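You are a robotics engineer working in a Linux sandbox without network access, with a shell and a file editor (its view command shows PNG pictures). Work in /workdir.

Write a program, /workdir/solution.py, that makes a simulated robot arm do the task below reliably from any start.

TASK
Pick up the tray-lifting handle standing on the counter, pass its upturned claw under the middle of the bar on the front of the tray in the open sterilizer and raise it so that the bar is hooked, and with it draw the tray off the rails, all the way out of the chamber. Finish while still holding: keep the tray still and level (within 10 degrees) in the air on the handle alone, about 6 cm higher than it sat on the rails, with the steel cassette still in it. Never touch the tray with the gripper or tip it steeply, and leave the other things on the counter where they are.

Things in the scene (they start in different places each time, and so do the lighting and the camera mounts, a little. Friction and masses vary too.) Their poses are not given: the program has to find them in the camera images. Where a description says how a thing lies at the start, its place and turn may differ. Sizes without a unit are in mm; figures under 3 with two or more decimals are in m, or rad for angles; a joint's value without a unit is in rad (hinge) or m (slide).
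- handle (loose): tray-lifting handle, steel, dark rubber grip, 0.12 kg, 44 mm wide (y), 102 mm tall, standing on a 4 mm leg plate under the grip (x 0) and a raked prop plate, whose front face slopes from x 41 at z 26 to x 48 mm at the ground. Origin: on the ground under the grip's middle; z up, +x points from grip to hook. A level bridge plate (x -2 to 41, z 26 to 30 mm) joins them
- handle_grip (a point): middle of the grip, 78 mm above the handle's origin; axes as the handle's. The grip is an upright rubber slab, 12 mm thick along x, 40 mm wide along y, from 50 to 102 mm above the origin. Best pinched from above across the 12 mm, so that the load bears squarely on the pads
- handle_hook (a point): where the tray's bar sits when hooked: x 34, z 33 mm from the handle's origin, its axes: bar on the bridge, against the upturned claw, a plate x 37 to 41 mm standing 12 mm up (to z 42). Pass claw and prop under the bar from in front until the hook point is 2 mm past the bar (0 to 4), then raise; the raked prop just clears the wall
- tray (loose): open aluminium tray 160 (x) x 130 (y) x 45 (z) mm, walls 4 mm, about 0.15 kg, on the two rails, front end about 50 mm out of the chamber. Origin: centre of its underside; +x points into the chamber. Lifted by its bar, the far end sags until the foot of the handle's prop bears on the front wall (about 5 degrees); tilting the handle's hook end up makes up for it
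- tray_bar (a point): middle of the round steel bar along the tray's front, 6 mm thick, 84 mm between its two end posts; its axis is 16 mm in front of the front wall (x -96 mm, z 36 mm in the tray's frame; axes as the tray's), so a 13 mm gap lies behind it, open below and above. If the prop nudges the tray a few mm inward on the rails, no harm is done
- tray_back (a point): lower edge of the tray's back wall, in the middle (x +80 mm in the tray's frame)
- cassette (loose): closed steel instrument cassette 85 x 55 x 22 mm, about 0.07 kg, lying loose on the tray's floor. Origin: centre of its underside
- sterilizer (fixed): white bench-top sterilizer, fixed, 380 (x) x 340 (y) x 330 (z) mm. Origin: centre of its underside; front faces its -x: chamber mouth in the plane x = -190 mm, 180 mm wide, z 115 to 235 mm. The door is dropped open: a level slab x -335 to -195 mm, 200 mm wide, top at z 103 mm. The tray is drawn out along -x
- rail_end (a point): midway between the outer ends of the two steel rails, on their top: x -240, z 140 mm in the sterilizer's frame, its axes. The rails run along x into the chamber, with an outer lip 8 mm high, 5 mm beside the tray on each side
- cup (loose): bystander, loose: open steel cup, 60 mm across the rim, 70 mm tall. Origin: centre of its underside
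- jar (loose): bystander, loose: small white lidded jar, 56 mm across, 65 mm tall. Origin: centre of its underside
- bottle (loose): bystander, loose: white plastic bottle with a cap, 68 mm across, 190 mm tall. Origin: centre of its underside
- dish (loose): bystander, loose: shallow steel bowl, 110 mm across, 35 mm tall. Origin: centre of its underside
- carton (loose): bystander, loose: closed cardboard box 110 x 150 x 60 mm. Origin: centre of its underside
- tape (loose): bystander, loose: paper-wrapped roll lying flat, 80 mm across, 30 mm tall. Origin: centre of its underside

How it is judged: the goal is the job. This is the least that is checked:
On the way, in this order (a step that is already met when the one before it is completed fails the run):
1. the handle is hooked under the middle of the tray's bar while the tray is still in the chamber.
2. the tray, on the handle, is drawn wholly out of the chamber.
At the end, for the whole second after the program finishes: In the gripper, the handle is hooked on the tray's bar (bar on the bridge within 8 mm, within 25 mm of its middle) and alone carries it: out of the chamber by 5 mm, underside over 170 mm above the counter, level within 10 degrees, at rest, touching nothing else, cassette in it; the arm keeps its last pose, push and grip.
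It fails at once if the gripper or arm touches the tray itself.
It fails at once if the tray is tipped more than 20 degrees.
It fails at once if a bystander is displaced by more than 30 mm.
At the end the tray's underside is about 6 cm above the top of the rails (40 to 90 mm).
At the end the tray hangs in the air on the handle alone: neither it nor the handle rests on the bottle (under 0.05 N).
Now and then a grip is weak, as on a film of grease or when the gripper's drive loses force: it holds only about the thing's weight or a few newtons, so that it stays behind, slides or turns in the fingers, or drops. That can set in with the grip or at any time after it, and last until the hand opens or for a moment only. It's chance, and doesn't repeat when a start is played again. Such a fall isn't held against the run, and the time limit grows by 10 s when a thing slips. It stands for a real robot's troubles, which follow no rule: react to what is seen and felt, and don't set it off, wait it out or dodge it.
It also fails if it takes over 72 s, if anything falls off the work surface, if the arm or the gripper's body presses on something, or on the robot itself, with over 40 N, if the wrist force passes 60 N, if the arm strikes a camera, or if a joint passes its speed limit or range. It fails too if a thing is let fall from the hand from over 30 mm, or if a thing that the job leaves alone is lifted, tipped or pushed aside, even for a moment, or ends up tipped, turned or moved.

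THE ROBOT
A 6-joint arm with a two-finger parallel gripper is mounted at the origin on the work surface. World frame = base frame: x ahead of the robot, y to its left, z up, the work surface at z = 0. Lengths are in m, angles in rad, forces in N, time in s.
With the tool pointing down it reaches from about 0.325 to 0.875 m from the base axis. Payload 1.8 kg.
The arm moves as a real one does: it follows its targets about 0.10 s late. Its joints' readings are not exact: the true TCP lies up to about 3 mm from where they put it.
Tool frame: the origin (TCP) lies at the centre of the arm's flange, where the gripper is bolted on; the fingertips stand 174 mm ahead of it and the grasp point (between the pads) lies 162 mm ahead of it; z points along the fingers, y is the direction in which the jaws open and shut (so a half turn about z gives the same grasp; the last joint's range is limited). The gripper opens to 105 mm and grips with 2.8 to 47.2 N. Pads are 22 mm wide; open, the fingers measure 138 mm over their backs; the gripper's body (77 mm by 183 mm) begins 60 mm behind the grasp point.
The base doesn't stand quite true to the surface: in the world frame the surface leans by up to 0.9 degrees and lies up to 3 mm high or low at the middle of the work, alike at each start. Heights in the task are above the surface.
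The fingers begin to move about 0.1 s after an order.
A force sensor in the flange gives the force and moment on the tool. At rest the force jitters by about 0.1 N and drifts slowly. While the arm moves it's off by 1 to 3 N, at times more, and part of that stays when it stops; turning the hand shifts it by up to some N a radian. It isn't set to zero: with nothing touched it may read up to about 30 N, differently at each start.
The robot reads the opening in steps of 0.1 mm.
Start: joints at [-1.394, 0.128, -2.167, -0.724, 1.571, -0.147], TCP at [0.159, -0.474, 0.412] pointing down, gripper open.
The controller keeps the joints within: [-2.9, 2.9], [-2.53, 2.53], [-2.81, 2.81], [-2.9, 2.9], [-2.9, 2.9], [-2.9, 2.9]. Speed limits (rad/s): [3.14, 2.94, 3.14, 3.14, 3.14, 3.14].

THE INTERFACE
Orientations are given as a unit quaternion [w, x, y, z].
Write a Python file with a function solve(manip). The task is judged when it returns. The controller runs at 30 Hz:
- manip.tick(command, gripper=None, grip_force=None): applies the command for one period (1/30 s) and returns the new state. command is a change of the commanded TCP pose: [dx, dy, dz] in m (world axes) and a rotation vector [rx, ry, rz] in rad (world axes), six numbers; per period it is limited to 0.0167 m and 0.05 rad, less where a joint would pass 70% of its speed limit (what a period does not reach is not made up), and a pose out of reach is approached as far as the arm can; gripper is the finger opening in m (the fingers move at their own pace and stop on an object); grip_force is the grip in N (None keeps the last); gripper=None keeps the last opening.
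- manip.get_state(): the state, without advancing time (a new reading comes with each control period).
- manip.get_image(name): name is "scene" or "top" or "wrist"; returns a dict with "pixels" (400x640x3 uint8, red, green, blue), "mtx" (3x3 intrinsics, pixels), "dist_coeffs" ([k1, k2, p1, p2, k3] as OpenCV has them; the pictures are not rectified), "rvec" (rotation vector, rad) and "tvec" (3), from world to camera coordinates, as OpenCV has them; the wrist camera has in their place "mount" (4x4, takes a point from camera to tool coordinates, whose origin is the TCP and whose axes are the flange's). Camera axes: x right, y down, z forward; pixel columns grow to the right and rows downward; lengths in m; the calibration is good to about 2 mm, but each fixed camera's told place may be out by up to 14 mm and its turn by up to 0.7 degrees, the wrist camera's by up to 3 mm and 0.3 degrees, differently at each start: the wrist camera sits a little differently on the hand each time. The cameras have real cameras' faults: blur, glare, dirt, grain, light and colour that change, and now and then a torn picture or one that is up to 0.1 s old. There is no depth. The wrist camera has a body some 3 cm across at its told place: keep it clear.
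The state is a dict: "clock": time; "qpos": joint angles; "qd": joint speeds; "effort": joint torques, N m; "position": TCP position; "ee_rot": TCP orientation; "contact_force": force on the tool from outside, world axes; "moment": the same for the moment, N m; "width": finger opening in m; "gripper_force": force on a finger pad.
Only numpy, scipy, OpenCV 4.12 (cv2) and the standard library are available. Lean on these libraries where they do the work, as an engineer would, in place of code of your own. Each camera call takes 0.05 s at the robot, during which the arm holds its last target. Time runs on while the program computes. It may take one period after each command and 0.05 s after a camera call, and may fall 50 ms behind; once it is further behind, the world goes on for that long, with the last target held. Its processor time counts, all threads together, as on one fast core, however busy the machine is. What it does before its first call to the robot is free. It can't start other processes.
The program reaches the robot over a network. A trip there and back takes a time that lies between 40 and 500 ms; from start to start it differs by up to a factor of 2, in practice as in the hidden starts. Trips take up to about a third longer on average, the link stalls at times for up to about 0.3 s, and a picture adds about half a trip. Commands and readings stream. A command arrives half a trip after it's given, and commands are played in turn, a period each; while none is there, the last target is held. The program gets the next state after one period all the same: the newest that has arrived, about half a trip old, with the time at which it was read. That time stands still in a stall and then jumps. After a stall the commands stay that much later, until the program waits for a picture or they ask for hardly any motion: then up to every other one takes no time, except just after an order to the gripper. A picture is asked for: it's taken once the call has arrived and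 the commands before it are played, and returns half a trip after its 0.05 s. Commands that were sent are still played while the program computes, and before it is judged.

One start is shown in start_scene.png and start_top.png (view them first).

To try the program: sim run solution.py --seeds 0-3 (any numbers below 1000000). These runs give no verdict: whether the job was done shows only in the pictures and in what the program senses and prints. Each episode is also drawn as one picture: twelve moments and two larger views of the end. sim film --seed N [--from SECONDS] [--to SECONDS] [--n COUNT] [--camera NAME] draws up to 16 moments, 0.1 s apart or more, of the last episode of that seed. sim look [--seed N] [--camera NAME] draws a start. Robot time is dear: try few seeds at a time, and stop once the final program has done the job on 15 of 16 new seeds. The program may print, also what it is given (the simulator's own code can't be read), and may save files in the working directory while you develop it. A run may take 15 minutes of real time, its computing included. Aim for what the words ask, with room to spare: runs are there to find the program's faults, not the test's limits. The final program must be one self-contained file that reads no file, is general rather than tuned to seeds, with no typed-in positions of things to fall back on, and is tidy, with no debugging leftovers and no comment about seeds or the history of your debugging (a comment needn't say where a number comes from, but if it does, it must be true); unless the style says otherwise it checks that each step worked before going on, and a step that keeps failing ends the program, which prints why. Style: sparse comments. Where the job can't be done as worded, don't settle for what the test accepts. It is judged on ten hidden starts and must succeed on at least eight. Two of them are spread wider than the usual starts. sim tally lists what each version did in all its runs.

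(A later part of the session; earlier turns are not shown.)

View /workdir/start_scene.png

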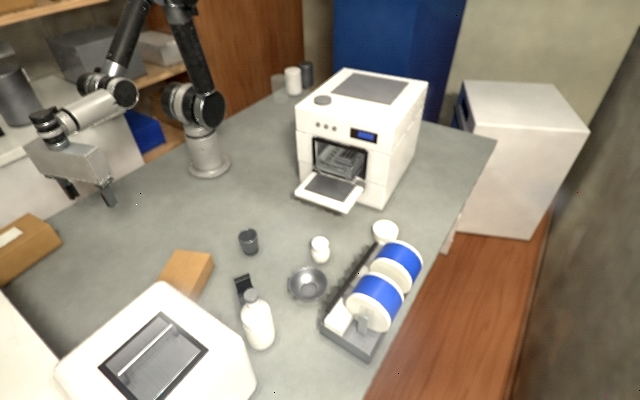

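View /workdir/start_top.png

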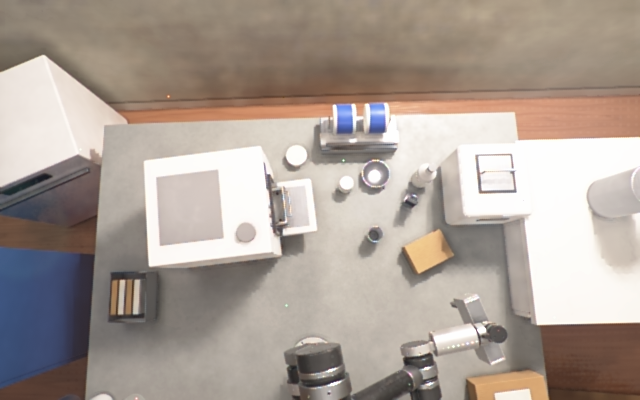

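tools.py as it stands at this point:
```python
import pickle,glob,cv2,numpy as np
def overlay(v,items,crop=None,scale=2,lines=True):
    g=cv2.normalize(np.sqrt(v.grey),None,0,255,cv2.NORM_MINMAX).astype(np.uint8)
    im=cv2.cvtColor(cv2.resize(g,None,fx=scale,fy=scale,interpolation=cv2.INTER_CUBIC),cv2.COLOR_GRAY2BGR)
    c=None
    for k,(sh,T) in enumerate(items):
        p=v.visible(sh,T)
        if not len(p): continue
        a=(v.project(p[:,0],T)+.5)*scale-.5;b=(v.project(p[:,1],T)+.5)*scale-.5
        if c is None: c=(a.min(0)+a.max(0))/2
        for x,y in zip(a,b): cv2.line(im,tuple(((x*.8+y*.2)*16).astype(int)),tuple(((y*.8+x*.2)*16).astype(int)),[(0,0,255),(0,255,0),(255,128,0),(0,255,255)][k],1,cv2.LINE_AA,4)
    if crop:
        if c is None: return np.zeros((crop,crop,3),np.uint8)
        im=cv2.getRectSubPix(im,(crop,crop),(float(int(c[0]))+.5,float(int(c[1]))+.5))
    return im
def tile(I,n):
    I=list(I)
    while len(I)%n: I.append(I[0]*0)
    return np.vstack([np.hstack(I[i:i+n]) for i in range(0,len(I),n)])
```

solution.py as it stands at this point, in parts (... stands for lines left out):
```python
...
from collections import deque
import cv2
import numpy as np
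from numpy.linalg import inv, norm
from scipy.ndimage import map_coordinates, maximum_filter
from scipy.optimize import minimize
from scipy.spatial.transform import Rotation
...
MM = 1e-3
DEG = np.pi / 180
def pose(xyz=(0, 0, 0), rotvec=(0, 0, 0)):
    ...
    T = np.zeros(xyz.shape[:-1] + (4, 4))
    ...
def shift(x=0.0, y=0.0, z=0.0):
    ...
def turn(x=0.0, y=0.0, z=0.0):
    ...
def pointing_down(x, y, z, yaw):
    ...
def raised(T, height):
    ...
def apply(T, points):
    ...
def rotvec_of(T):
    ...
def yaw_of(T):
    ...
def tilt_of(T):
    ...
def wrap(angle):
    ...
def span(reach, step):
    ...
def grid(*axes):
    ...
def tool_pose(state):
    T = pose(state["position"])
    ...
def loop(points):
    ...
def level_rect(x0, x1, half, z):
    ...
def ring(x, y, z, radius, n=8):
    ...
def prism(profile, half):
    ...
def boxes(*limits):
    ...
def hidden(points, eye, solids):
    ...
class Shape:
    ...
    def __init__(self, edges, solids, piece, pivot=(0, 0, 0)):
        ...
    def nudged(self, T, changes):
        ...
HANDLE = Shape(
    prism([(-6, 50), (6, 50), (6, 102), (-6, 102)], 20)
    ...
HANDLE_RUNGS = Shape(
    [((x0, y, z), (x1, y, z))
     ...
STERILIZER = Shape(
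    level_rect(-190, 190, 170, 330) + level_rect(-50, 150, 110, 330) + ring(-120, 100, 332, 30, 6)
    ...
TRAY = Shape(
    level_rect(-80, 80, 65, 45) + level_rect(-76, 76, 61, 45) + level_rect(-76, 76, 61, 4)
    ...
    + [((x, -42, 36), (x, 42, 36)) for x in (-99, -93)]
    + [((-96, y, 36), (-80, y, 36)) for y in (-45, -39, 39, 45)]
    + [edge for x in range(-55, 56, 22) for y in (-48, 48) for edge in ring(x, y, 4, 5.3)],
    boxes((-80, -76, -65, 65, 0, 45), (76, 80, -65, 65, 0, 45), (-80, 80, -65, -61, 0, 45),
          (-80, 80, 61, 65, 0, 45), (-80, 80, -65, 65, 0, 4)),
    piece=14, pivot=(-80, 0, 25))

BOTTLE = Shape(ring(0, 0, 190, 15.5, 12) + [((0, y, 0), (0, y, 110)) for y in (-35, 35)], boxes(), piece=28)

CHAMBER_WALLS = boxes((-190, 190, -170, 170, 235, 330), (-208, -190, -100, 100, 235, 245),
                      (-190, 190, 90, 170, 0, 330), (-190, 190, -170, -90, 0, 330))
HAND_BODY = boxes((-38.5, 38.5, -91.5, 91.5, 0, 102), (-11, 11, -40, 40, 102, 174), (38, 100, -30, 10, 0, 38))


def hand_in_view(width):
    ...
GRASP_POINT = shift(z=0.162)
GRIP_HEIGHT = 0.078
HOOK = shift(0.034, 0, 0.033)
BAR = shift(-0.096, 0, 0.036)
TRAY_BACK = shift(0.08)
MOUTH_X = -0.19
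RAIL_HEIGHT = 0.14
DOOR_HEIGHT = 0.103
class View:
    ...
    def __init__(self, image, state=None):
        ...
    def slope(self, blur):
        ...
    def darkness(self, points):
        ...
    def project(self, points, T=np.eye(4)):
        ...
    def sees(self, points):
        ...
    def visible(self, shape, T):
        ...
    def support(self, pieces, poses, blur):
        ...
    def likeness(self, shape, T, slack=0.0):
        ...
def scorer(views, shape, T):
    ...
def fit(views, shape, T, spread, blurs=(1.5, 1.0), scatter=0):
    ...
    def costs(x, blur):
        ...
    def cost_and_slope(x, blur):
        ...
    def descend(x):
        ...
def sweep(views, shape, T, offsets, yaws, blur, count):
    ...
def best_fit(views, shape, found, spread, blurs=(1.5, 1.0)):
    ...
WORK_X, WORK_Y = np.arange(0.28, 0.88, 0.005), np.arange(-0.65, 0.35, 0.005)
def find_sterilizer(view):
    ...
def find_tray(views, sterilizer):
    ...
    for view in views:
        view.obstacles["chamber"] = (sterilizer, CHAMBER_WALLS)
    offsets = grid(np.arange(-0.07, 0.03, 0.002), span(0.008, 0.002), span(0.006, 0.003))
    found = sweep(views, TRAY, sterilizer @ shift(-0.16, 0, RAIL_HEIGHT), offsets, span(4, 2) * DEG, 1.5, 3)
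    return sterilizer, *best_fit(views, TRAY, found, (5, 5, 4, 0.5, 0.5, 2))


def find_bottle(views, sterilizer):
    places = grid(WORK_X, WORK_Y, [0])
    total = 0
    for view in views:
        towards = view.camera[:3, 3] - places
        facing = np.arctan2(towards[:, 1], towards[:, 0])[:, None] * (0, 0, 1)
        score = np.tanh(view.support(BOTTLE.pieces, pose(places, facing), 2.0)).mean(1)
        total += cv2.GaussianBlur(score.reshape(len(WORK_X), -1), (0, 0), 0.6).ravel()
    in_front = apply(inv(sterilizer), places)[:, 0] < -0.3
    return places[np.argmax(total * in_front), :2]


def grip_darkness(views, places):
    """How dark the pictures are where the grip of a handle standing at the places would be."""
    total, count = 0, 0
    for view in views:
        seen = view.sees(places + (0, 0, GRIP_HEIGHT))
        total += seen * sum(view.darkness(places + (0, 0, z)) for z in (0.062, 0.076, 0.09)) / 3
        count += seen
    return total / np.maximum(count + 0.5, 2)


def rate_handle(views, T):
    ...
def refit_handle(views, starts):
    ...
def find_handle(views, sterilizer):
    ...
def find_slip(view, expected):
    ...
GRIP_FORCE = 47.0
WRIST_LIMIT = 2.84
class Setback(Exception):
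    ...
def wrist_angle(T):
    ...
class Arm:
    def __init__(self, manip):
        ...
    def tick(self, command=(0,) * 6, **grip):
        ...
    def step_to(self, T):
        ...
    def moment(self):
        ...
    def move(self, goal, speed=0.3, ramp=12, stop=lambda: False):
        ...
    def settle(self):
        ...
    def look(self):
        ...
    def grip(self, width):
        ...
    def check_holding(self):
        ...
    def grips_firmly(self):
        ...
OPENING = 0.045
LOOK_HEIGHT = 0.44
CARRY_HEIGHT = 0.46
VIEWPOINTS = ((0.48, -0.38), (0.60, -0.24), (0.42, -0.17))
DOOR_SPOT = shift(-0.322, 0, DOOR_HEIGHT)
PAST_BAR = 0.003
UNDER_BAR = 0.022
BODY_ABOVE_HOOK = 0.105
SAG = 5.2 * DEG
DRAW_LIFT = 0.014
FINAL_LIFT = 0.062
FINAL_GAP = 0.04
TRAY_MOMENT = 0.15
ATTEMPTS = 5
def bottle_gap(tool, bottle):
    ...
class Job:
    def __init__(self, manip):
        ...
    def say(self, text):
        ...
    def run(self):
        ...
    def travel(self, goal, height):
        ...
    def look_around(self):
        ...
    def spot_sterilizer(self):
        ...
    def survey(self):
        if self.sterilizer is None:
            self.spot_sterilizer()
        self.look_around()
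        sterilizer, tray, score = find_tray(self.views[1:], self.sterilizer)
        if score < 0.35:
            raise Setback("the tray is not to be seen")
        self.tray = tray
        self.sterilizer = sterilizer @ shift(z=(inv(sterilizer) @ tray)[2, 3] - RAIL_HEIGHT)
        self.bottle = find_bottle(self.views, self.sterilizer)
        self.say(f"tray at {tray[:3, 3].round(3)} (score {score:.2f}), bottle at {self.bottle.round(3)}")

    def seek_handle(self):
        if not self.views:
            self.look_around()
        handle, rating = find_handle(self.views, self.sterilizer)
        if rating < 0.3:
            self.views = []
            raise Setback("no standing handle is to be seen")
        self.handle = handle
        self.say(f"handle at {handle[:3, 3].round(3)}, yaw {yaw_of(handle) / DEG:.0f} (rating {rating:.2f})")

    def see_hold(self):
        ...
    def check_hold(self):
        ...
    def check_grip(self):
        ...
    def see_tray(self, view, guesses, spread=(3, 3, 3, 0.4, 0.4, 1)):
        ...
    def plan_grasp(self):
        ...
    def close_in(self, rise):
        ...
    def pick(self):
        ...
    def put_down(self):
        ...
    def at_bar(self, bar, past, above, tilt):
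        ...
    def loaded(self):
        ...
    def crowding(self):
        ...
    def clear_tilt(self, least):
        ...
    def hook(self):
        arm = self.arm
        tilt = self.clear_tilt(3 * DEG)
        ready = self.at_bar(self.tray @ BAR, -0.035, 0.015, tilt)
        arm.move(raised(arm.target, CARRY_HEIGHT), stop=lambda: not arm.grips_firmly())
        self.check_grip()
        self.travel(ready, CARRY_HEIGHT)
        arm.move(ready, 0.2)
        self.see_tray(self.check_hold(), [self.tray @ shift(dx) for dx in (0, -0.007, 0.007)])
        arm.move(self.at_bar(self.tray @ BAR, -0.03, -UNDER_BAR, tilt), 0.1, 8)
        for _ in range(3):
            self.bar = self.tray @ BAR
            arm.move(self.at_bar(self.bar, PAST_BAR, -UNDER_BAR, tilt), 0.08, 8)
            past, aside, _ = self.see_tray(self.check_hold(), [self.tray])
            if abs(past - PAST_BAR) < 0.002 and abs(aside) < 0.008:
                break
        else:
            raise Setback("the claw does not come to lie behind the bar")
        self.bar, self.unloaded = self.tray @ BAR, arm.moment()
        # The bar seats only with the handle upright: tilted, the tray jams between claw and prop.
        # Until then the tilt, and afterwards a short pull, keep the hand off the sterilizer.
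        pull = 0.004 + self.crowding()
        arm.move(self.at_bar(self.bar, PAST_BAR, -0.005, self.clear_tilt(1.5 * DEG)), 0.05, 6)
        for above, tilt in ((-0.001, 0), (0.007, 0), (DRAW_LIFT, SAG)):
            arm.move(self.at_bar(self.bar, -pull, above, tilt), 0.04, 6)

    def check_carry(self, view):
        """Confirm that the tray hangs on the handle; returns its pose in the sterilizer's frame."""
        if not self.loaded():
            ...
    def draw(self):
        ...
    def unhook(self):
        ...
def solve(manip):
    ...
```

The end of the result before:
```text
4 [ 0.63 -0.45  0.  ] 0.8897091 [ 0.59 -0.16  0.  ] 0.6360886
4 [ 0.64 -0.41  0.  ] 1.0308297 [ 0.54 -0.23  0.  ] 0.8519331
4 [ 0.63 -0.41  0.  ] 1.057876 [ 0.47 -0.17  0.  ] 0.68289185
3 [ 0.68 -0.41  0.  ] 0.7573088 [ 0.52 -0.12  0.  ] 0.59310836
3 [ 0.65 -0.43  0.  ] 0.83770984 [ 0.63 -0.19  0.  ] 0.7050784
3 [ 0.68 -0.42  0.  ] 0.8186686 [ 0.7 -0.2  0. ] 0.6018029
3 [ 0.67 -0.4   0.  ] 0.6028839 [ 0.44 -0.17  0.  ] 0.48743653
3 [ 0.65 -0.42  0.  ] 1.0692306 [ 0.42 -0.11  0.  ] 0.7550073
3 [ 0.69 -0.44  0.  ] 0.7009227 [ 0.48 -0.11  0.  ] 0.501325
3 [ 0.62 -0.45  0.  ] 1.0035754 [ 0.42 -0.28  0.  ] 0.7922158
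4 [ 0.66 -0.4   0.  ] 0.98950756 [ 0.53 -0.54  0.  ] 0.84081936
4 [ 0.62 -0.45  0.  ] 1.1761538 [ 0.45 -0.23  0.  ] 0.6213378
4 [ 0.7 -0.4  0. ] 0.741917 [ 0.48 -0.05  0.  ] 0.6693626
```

```bash
cd /workdir; cat > t4.py <<'E'
from solution import *; from tools import *; import time
np.set_printoptions(suppress=True,precision=2)
for f in sorted(glob.glob('old/r_17992183*')+glob.glob('old/r_17992184*')+glob.glob('old/r_17992181*')+glob.glob('d/r_*')):
    R=pickle.load(open(f,'rb'))
    if 'ster' not in R: continue
    n=4 if f[-18:-8]>'1799218300' else 3
    views=[View(x[1],x[2]) for x in R['images'][1:1+n]]
    places = grid(WORK_X, WORK_Y, [R['ster'][2,3]]); total=0; con=0
    for view in views:
        towards = view.camera[:3, 3] - places
        facing = np.arctan2(towards[:, 1], towards[:, 0])[:, None] * (0, 0, 1)
        score = np.tanh(view.support(BOTTLE.pieces, pose(places, facing), 2.0)).mean(1)
        total += cv2.GaussianBlur(score.reshape(len(WORK_X), -1), (0, 0), 0.6).ravel()
        cap,*body=(map_coordinates(view.grey,view.project(places+(0,0,z)).T[::-1],order=1,cval=np.nan) for z in (.185,.04,.08,.12))
        con+=np.nan_to_num(np.clip(1-cap/(np.min(body,0)+1),-.4,.4))
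    m=apply(inv(R['ster']), places)[:, 0] < -0.3
    for t in (total*m,(total+con)*m):
        k=t.argmax(); o=t*(norm(places-places[k],axis=1)>.04); print(n,places[k,:2],t[k].round(2),o.max().round(2),end='   ')
    print()
E
python3 t4.py
```

```text
4 [ 0.63 -0.45] 0.8 0.69   4 [ 0.58 -0.31] 1.83 1.41   
4 [ 0.64 -0.41] 1.13 0.86   4 [ 0.64 -0.41] 1.77 1.73   
4 [ 0.63 -0.41] 1.04 0.68   4 [ 0.63 -0.4 ] 1.57 1.53   
3 [ 0.68 -0.41] 0.87 0.63   3 [ 0.68 -0.41] 1.67 1.53   
3 [ 0.65 -0.43] 0.81 0.64   3 [ 0.42 -0.02] 1.41 1.41   
3 [ 0.68 -0.42] 0.81 0.56   3 [ 0.67 -0.41] 1.21 1.2   
3 [ 0.67 -0.4 ] 0.58 0.5   3 [ 0.42 -0.23] 1.65 1.33   
3 [ 0.65 -0.42] 1.0 0.72   3 [ 0.65 -0.42] 1.23 1.07   
3 [ 0.69 -0.44] 0.7 0.54   3 [ 0.41 -0.12] 1.37 1.35   
3 [ 0.62 -0.45] 0.89 0.78   3 [ 0.39 -0.22] 1.6 1.58   
4 [ 0.66 -0.4 ] 1.06 0.8   4 [ 0.65 -0.39] 1.42 1.33   
4 [ 0.62 -0.45] 1.11 0.68   4 [ 0.31 -0.51] 1.95 1.71   
4 [ 0.7  -0.41] 0.78 0.7   4 [ 0.57 -0.13] 1.77 1.39
```

```bash
cd /workdir; cat > t4.py <<'E'
from solution import *; from tools import *; import time
np.set_printoptions(suppress=True,precision=2)
B2=Shape(ring(0,0,190,15.5,12)+[((0,y,0),(0,y,115)) for y in (-35,35)],boxes(),piece=19)
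for f in sorted(glob.glob('old/r_17992183*')+glob.glob('old/r_17992184*')+glob.glob('old/r_17992181*')+glob.glob('d/r_*')):
    R=pickle.load(open(f,'rb'))
    if 'ster' not in R: continue
    n=4 if f[-18:-8]>'1799218300' else 3
    views=[View(x[1],x[2]) for x in R['images'][1:1+n]]
    places = grid(WORK_X, WORK_Y, [R['ster'][2,3]]); A=0;B=0;C=0;t0=time.time()
    for view in views:
        towards = view.camera[:3, 3] - places
        facing = np.arctan2(towards[:, 1], towards[:, 0])[:, None] * (0, 0, 1)
        sup = np.tanh(view.support(B2.pieces, pose(places, facing), 2.0))
        cap=sup[:,:12].mean(1)*view.sees(places+(0,0,.19)); body=sup[:,12:].mean(1)*view.sees(places+(0,0,.06))
        mf=lambda a:maximum_filter(a.reshape(len(WORK_X),-1),3).ravel()
        A+=cap+body; B+=mf(cap); C+=mf(body)
    m=apply(inv(R['ster']), places)[:, 0] < -0.3
    for t in (A*m,(B+C)*m,np.sqrt(B.clip(0)*C.clip(0))*m):
        k=t.argmax(); o=t*(norm(places-places[k],axis=1)>.04); print(n,places[k,:2],t[k].round(2),o.max().round(2),end='   ')
    print(round(time.time()-t0,2))
E
python3 t4.py
```

```text
4 [ 0.63 -0.45] 1.94 1.66   4 [ 0.64 -0.45] 2.75 2.68   4 [ 0.64 -0.45] 1.33 1.27   0.4
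4 [ 0.64 -0.41] 2.63 2.17   4 [ 0.54 -0.23] 2.94 2.83   4 [ 0.64 -0.41] 1.36 1.32   0.38
4 [ 0.63 -0.41] 2.62 1.75   4 [ 0.63 -0.42] 2.75 2.36   4 [ 0.63 -0.42] 1.34 1.1   0.38
3 [ 0.68 -0.41] 2.38 1.6   3 [ 0.67 -0.41] 2.45 1.9   3 [ 0.67 -0.41] 1.16 0.89   0.28
3 [ 0.65 -0.43] 2.29 1.25   3 [ 0.65 -0.43] 2.72 1.94   3 [ 0.65 -0.43] 1.22 0.94   0.27
3 [ 0.68 -0.42] 2.05 1.32   3 [ 0.68 -0.42] 2.6 1.76   3 [ 0.68 -0.42] 1.24 0.88   0.27
3 [ 0.67 -0.4 ] 1.54 1.1   3 [ 0.67 -0.41] 1.86 1.61   3 [ 0.67 -0.41] 0.91 0.8   0.27
3 [ 0.65 -0.43] 2.6 1.46   3 [ 0.64 -0.43] 3.13 2.15   3 [ 0.64 -0.43] 1.45 1.07   0.27
3 [ 0.69 -0.44] 1.74 1.16   3 [ 0.69 -0.45] 1.94 1.92   3 [ 0.63 -0.15] 0.91 0.81   0.26
3 [ 0.62 -0.45] 2.28 1.49   3 [ 0.61 -0.45] 3.45 2.06   3 [ 0.61 -0.45] 1.68 0.98   0.28
4 [ 0.66 -0.4 ] 2.9 2.01   4 [ 0.65 -0.4 ] 3.05 2.43   4 [ 0.65 -0.4 ] 1.31 1.2   0.36
4 [ 0.61 -0.44] 2.44 1.53   4 [ 0.61 -0.45] 3.8 2.49   4 [ 0.61 -0.45] 1.74 1.19   0.37
4 [ 0.7  -0.41] 1.99 1.52   4 [ 0.57 -0.26] 2.17 2.14   4 [ 0.69 -0.41] 1.05 1.05   0.37
```

```bash
cd /workdir; python3 - <<'E'
s=open('solution.py').read()
def rep(a,b,n=1):
    global s
    assert s.count(a)==n,(a,s.count(a))
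    s=s.replace(a,b)
a=s.index("def find_bottle");b=s.index("def grip_darkness")
s=s[:a]+'''def find_bottle(views, sterilizer, handle):
    places = grid(WORK_X, WORK_Y, [sterilizer[2, 3]])
    places = places[(apply(inv(sterilizer), places)[:, 0] < -0.3) & (norm(places - handle[:3, 3], axis=1) > 0.045)]
    total = 0
    for view in views:
        towards = view.camera[:3, 3] - places
        poses = pose(places, np.arctan2(towards[:, 1], towards[:, 0])[:, None] * (0, 0, 1))
        for part in (BOTTLE_CAP, BOTTLE_SIDES):
            seen = view.sees(places + part.pieces.mean((0, 1)))
            total += seen * np.tanh(view.support(part.pieces, poses, 2.0)).mean(1)
    return places[total.argmax(), :2]


'''+s[b:]
rep('''BOTTLE = Shape(ring(0, 0, 190, 15.5, 12) + [((0, y, 0), (0, y, 110)) for y in (-35, 35)], boxes(), piece=28)''',
'''BOTTLE_CAP = Shape(ring(0, 0, 190, 15.5, 12), boxes(), piece=19)
BOTTLE_SIDES = Shape([((0, y, 0), (0, y, 115)) for y in (-35, 35)], boxes(), piece=19)''')
rep('''        self.bottle = find_bottle(self.views, self.sterilizer)
        self.say(f"tray at {tray[:3, 3].round(3)} (score {score:.2f}), bottle at {self.bottle.round(3)}")''','''        self.say(f"tray at {tray[:3, 3].round(3)} (score {score:.2f})")''')
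rep('''        self.say(f"handle at {handle[:3, 3].round(3)}, yaw {yaw_of(handle) / DEG:.0f} (rating {rating:.2f})")''','''        self.bottle = find_bottle(self.views, self.sterilizer, handle)
        self.say(f"handle at {handle[:3, 3].round(3)}, yaw {yaw_of(handle) / DEG:.0f} (rating {rating:.2f}), "
                 f"bottle at {self.bottle.round(3)}")''')
open('solution.py','w').write(s)
rep('''            arm.move(self.at_bar(self.bar, -pull, above, tilt), 0.04, 6)
''','''            arm.move(self.at_bar(self.bar, -pull, above, tilt), 0.04, 6)
            if tilt == 0:
                v = self.see_hold()[0]; print('        upright', above, 'Fz', np.mean(list(arm.wrenches)[-4:], 0)[2].round(2))
                self.see_tray(v, [self.bar @ shift(-pull, 0, max(above, 0)) @ turn(y=max(above, 0) / .176) @ inv(BAR)], (3, 3, 3, 1, 1.5, 1))
''')
open('exp.py','w').write(s+open('wrap.py').read())
E
mv d/r_* old/; sim run exp.py --seeds 13,43,49,21 > log2.txt; grep -v 'hand None' log2.txt | cut -c1-170
```

```text
seed 13: ran (33.38 s, 4.11 s of it while the program computed)
  peaks (forces smoothed over 0.04 s; joint_speed as a share of its limit): {'wrist_N': 4.3, 'joint_speed': 0.49}
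  printed:
      8.1 s  tray at [0.503 0.214 0.134] (score 0.99)
      8.1 s  handle at [ 0.555 -0.209 -0.001], yaw -138 (rating 0.64), bottle at [ 0.635 -0.41 ]
            close <[-0.6 -4.1  0.1] [ 0.   0.  -1.1]> 0.65 q6 -2.79 -2.79
            close <[ 0.7 -0.1  0.5] [0.  0.  0.2]> 0.73 q6 -2.76 -2.76
     18.0 s  holding the handle, 136 mm from the bottle
            tray <[0.  1.2 1.2] [ 0.1 -0.1  0. ]> hook <[-35.4  -2.1  13.5] [-0.3 -2.9 -0. ]> 1.13 M 0.01
            tray <[-0.2  0.5  0.5] [ 0.   0.2 -0.1]> hook <[  3.9   0.2 -23.7] [ 0.1 -3.2  0.1]> 1.12 M 0.02
            upright -0.001 Fz 5.59
            tray <[-0.4 -0.   0.8] [-0.1  0.6  0.1]> hook <[ 0.1 -0.1 -2.3] [-0.  -0.6 -0.2]> 1.11 M -0.06
            upright 0.007 Fz 5.51
            tray <[-0.9 -0.3  1.7] [ 0.   0.7 -0. ]> hook <[ 0.3 -0.1 -2.2] [-0.1 -3.   0.1]> 1.07 M -0.0
            tray <[-0.8 -0.3  3.6] [-0.1 -0.3  0. ]> hook <[ 1.   0.3 -3. ] [ 0.1 -4.9 -0. ]> 1.04 M 0.39
     28.0 s  tray carried: back -107 mm out, 19 mm up, tilt 0.2 deg, hook point [ 1.   0.3 -3. ] mm from the bar's middle
            tray <[-0.7  0.1  3.2] [ 0.  0. -0.]> hook <[ 0.7 -0.1 -3.2] [-0.  -5.2  0. ]> 1.1 M 0.39
     30.4 s  tray carried: back 40 mm out, 13 mm up, tilt 0.4 deg, hook point [ 0.7 -0.1 -3.2] mm from the bar's middle
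            tray <[-0.9 -0.1  3.7] [ 0.  -0.3 -0.1]> hook <[ 1.1 -0.  -3.2] [-0.  -4.9  0.1]> 1.06 M 0.39
     31.9 s  tray carried: back 40 mm out, 62 mm up, tilt 0.3 deg, hook point [ 1.1 -0.  -3.2] mm from the bar's middle
     31.9 s  done
    d/r_1799218743.436.pkl
seed 43: ran (52.08 s, 4.47 s of it while the program computed)
  peaks (forces smoothed over 0.04 s; joint_speed as a share of its limit): {'wrist_N': 17.83, 'joint_speed': 0.29}
  printed:
      8.2 s  tray at [0.609 0.23  0.131] (score 0.98)
      8.2 s  handle at [ 0.541 -0.357 -0.   ], yaw -12 (rating 0.63), bottle at [ 0.64 -0.43]
            close <[ 1.1 -3.9 -2.4] [0.  0.  0.9]> 0.65 q6 1.1 1.1
            close <[-1.1  0.8 -0.7] [ 0.   0.  -1.4]> 0.71 q6 1.02 1.02
     19.1 s  holding the handle, 17 mm from the bottle
            tray <[-1.7  1.8  6.6] [ 0.2 -0.1 -0.1]> hook <[-33.7  -1.4   5.6] [-0.  -2.8  0.1]> 1.37 M 0.19
            tray <[4.4 0.1 0.6] [0.  0.2 0.3]> hook <[ -1.    0.4 -20.8] [-0.3 -3.2 -0.3]> 1.19 M 0.24
            hand <[  0.  -0. -24.] [ 0. -0.  0.]> 0.39
            hand <[  0.   0. -29.] [-0.  0. -0.]> 0.39
     26.1 s  setback: the handle slipped in the fingers
     27.8 s  setback: the hand bumped into something
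            close <[  9.8 -12.3   0.1] [0.  0.  1.6]> 0.58 q6 -0.08 -0.08
     39.5 s  holding the handle, 383 mm from the bottle
            tray <[-13.1   5.4   7. ] [ 0.3  0.1 -0. ]> hook <[-23.1  -5.6   7.5] [-0.3 -3.  -0.1]> 0.83 M 0.63
            tray <[-0.  -0.3 -9.5] [-0.4  0.4 -0.3]> hook <[  3.3   1.5 -14.2] [ 0.6 -3.3  0.3]> 1.2 M 0.37
            upright -0.001 Fz -5.53
            tray <[ 0.2 -0.1  0.4] [-0.1  0.3 -0.1]> hook <[ 0.4 -1.9 -1. ] [-0.1 -0.4  0.1]> 1.21 M 0.26
            upright 0.007 Fz -6.03
            tray <[-0.4 -0.2  0.7] [-0.4  0.6 -0.2]> hook <[ 0.5 -0.6 -0.8] [ 0.3 -2.9  0.2]> 1.2 M 0.29
            tray <[-0.3 -0.2  1.2] [-0.1 -0.5 -0. ]> hook <[ 0.6  0.1 -0.4] [ 0.1 -4.7  0. ]> 1.19 M 0.68
     47.0 s  tray carried: back -89 mm out, 19 mm up, tilt 0.5 deg, hook point [ 0.6  0.1 -0.4] mm from the bar's middle
            tray <[-1.7 -1.1  2.8] [-1.1  0.7 -0.3]> hook <[ 1.3  0.1 -4.1] [ 1.1 -5.9  0.2]> 1.2 M 0.69
     49.2 s  tray carried: back 41 mm out, 16 mm up, tilt 1.5 deg, hook point [ 1.3  0.1 -4.1] mm from the bar's middle
            tray <[-1.2 -0.8  2. ] [-0.7  1.  -0.2]> hook <[ 0.6  0.1 -3.7] [ 0.7 -6.2  0.1]> 1.27 M 0.71
     50.6 s  tray carried: back 39 mm out, 60 mm up, tilt 0.5 deg, hook point [ 0.6  0.1 -3.7] mm from the bar's middle
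     50.6 s  done
    d/r_1799218760.286.pkl
seed 49: ran (40.69 s, 4.1 s of it while the program computed)
  peaks (forces smoothed over 0.04 s; joint_speed as a share of its limit): {'wrist_N': 4.19, 'joint_speed': 0.55}
  printed:
      8.3 s  tray at [0.538 0.278 0.136] (score 1.09)
      8.3 s  handle at [ 0.61  -0.357 -0.   ], yaw -135 (rating 0.67), bottle at [ 0.455 -0.535]
            close <[-0.8 -2.   0.2] [ 0.   0.  -2.2]> 0.53 q6 -2.82 -2.82
            close <[ 0.3 -1.2 -0.3] [0.  0.  1.4]> 0.63 q6 -2.84 -2.84
     18.4 s  setback: the grip is weak
            close <[-0.5 -0.1 -1.8] [-0.   0.   0.8]> 0.55 q6 -2.81 -2.81
     25.8 s  holding the handle, 105 mm from the bottle
            tray <[ 0.5  0.9 -0.8] [ 0.1  0.1 -0. ]> hook <[-36.5  -1.6  16. ] [-0.3 -3.1 -0.1]> 1.13 M -0.02
            tray <[-0.   0.5  0.2] [ 0.  -0.   0.1]> hook <[  4.    0.2 -23.6] [ 0.1 -3.   0. ]> 1.04 M -0.0
            upright -0.001 Fz -0.38
            tray <[0.2 0.5 1.6] [0.3 0.9 0.2]> hook <[ 0.5  0.4 -3.5] [-0.3 -0.9 -0.1]> 1.03 M -0.05
            upright 0.007 Fz -0.38
            tray <[-2.9  0.   1.3] [0.3 1.3 0.4]> hook <[ 0.4  0.1 -3.3] [-0.4 -3.6 -0.6]> 1.01 M -0.05
            tray <[-1.4 -0.2  4.6] [0.  0.3 0.3]> hook <[ 1.2  0.6 -5.2] [-0.  -5.5 -0.3]> 1.0 M 0.33
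     35.4 s  tray carried: back -106 mm out, 17 mm up, tilt 0.9 deg, hook point [ 1.2  0.6 -5.2] mm from the bar's middle
            tray <[-1.3  0.3  4.4] [0.3 0.4 0.2]> hook <[ 1.1  0.2 -5. ] [-0.3 -5.6 -0.2]> 1.19 M 0.34
     37.8 s  tray carried: back 39 mm out, 14 mm up, tilt 0.3 deg, hook point [ 1.1  0.2 -5. ] mm from the bar's middle
            tray <[-1.5  0.1  4.8] [0.3 0.3 0.1]> hook <[ 1.4  0.3 -5.3] [-0.3 -5.5 -0.1]> 1.26 M 0.38
     39.2 s  tray carried: back 40 mm out, 62 mm up, tilt 0.1 deg, hook point [ 1.4  0.3 -5.3] mm from the bar's middle
     39.2 s  done
    d/r_1799218749.373.pkl
seed 21: ran (35.38 s, 4.06 s of it while the program computed)
  peaks (forces smoothed over 0.04 s; joint_speed as a share of its limit): {'wrist_N': 4.2, 'joint_speed': 0.4}
  printed:
      8.3 s  tray at [0.469 0.116 0.134] (score 0.94)
      8.3 s  handle at [ 0.627 -0.3    0.   ], yaw -111 (rating 0.67), bottle at [ 0.66  -0.445]
            close <[-0.7 -4.3 -1.8] [ 0.   0.  -0.9]> 0.58 q6 2.8 2.8
            close <[ 0.4 -0.5 -0.1] [ 0.   0.  -0.1]> 0.65 q6 2.82 2.82
     19.2 s  holding the handle, 19 mm from the bottle
            tray <[0.3 1.4 0.1] [0.2 0.2 0.2]> hook <[-35.2  -1.6  14.5] [-0.4 -3.1 -0.1]> 1.0 M 0.21
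            tray <[-0.3  0.7 -0.1] [-0.   0.2 -0.4]> hook <[  3.8  -0.7 -23.4] [ 0.2 -3.2  0.4]> 0.94 M 0.2
            upright -0.001 Fz -3.82
            tray <[ 0.6 -0.8  2.5] [-0.3  0.4 -0.1]> hook <[ 0.1  0.5 -3.7] [ 0.2 -0.4  0.2]> 0.94 M 0.14
            upright 0.007 Fz -3.57
            tray <[-2.7 -1.8  4. ] [-0.5  0.5  0.1]> hook <[ 0.9  1.  -4.5] [ 0.5 -2.8 -0.3]> 0.97 M 0.15
            tray <[-1.5 -1.2  5.2] [-0.3  0.1  0.3]> hook <[ 1.5  1.5 -5.3] [ 0.2 -5.3 -0.3]> 1.03 M 0.6
     29.8 s  tray carried: back -106 mm out, 19 mm up, tilt 0.6 deg, hook point [ 1.5  1.5 -5.3] mm from the bar's middle
            tray <[ 0.6 -0.2  2. ] [ 0.4 -0.7  0.1]> hook <[-0.1  0.6 -0.8] [-0.4 -4.5 -0.1]> 1.14 M 0.63
     32.3 s  tray carried: back 37 mm out, 11 mm up, tilt 1.1 deg, hook point [-0.1  0.6 -0.8] mm from the bar's middle
            tray <[-1.7 -1.   5.4] [-0.1 -0.3  0.2]> hook <[ 1.8  1.2 -5. ] [ 0.  -4.9 -0.2]> 1.18 M 0.6
     33.9 s  tray carried: back 43 mm out, 65 mm up, tilt 0.6 deg, hook point [ 1.8  1.2 -5. ] mm from the bar's middle
     33.9 s  done
    d/r_1799218745.373.pkl
seed 13 drawn, picture: /workdir/pics/film_32_13.png
seed 21 drawn, picture: /workdir/pics/film_32_21.png
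seed 43 drawn, picture: /workdir/pics/film_32_43.png
seed 49 drawn, picture: /workdir/pics/film_32_49.png
4 run
```

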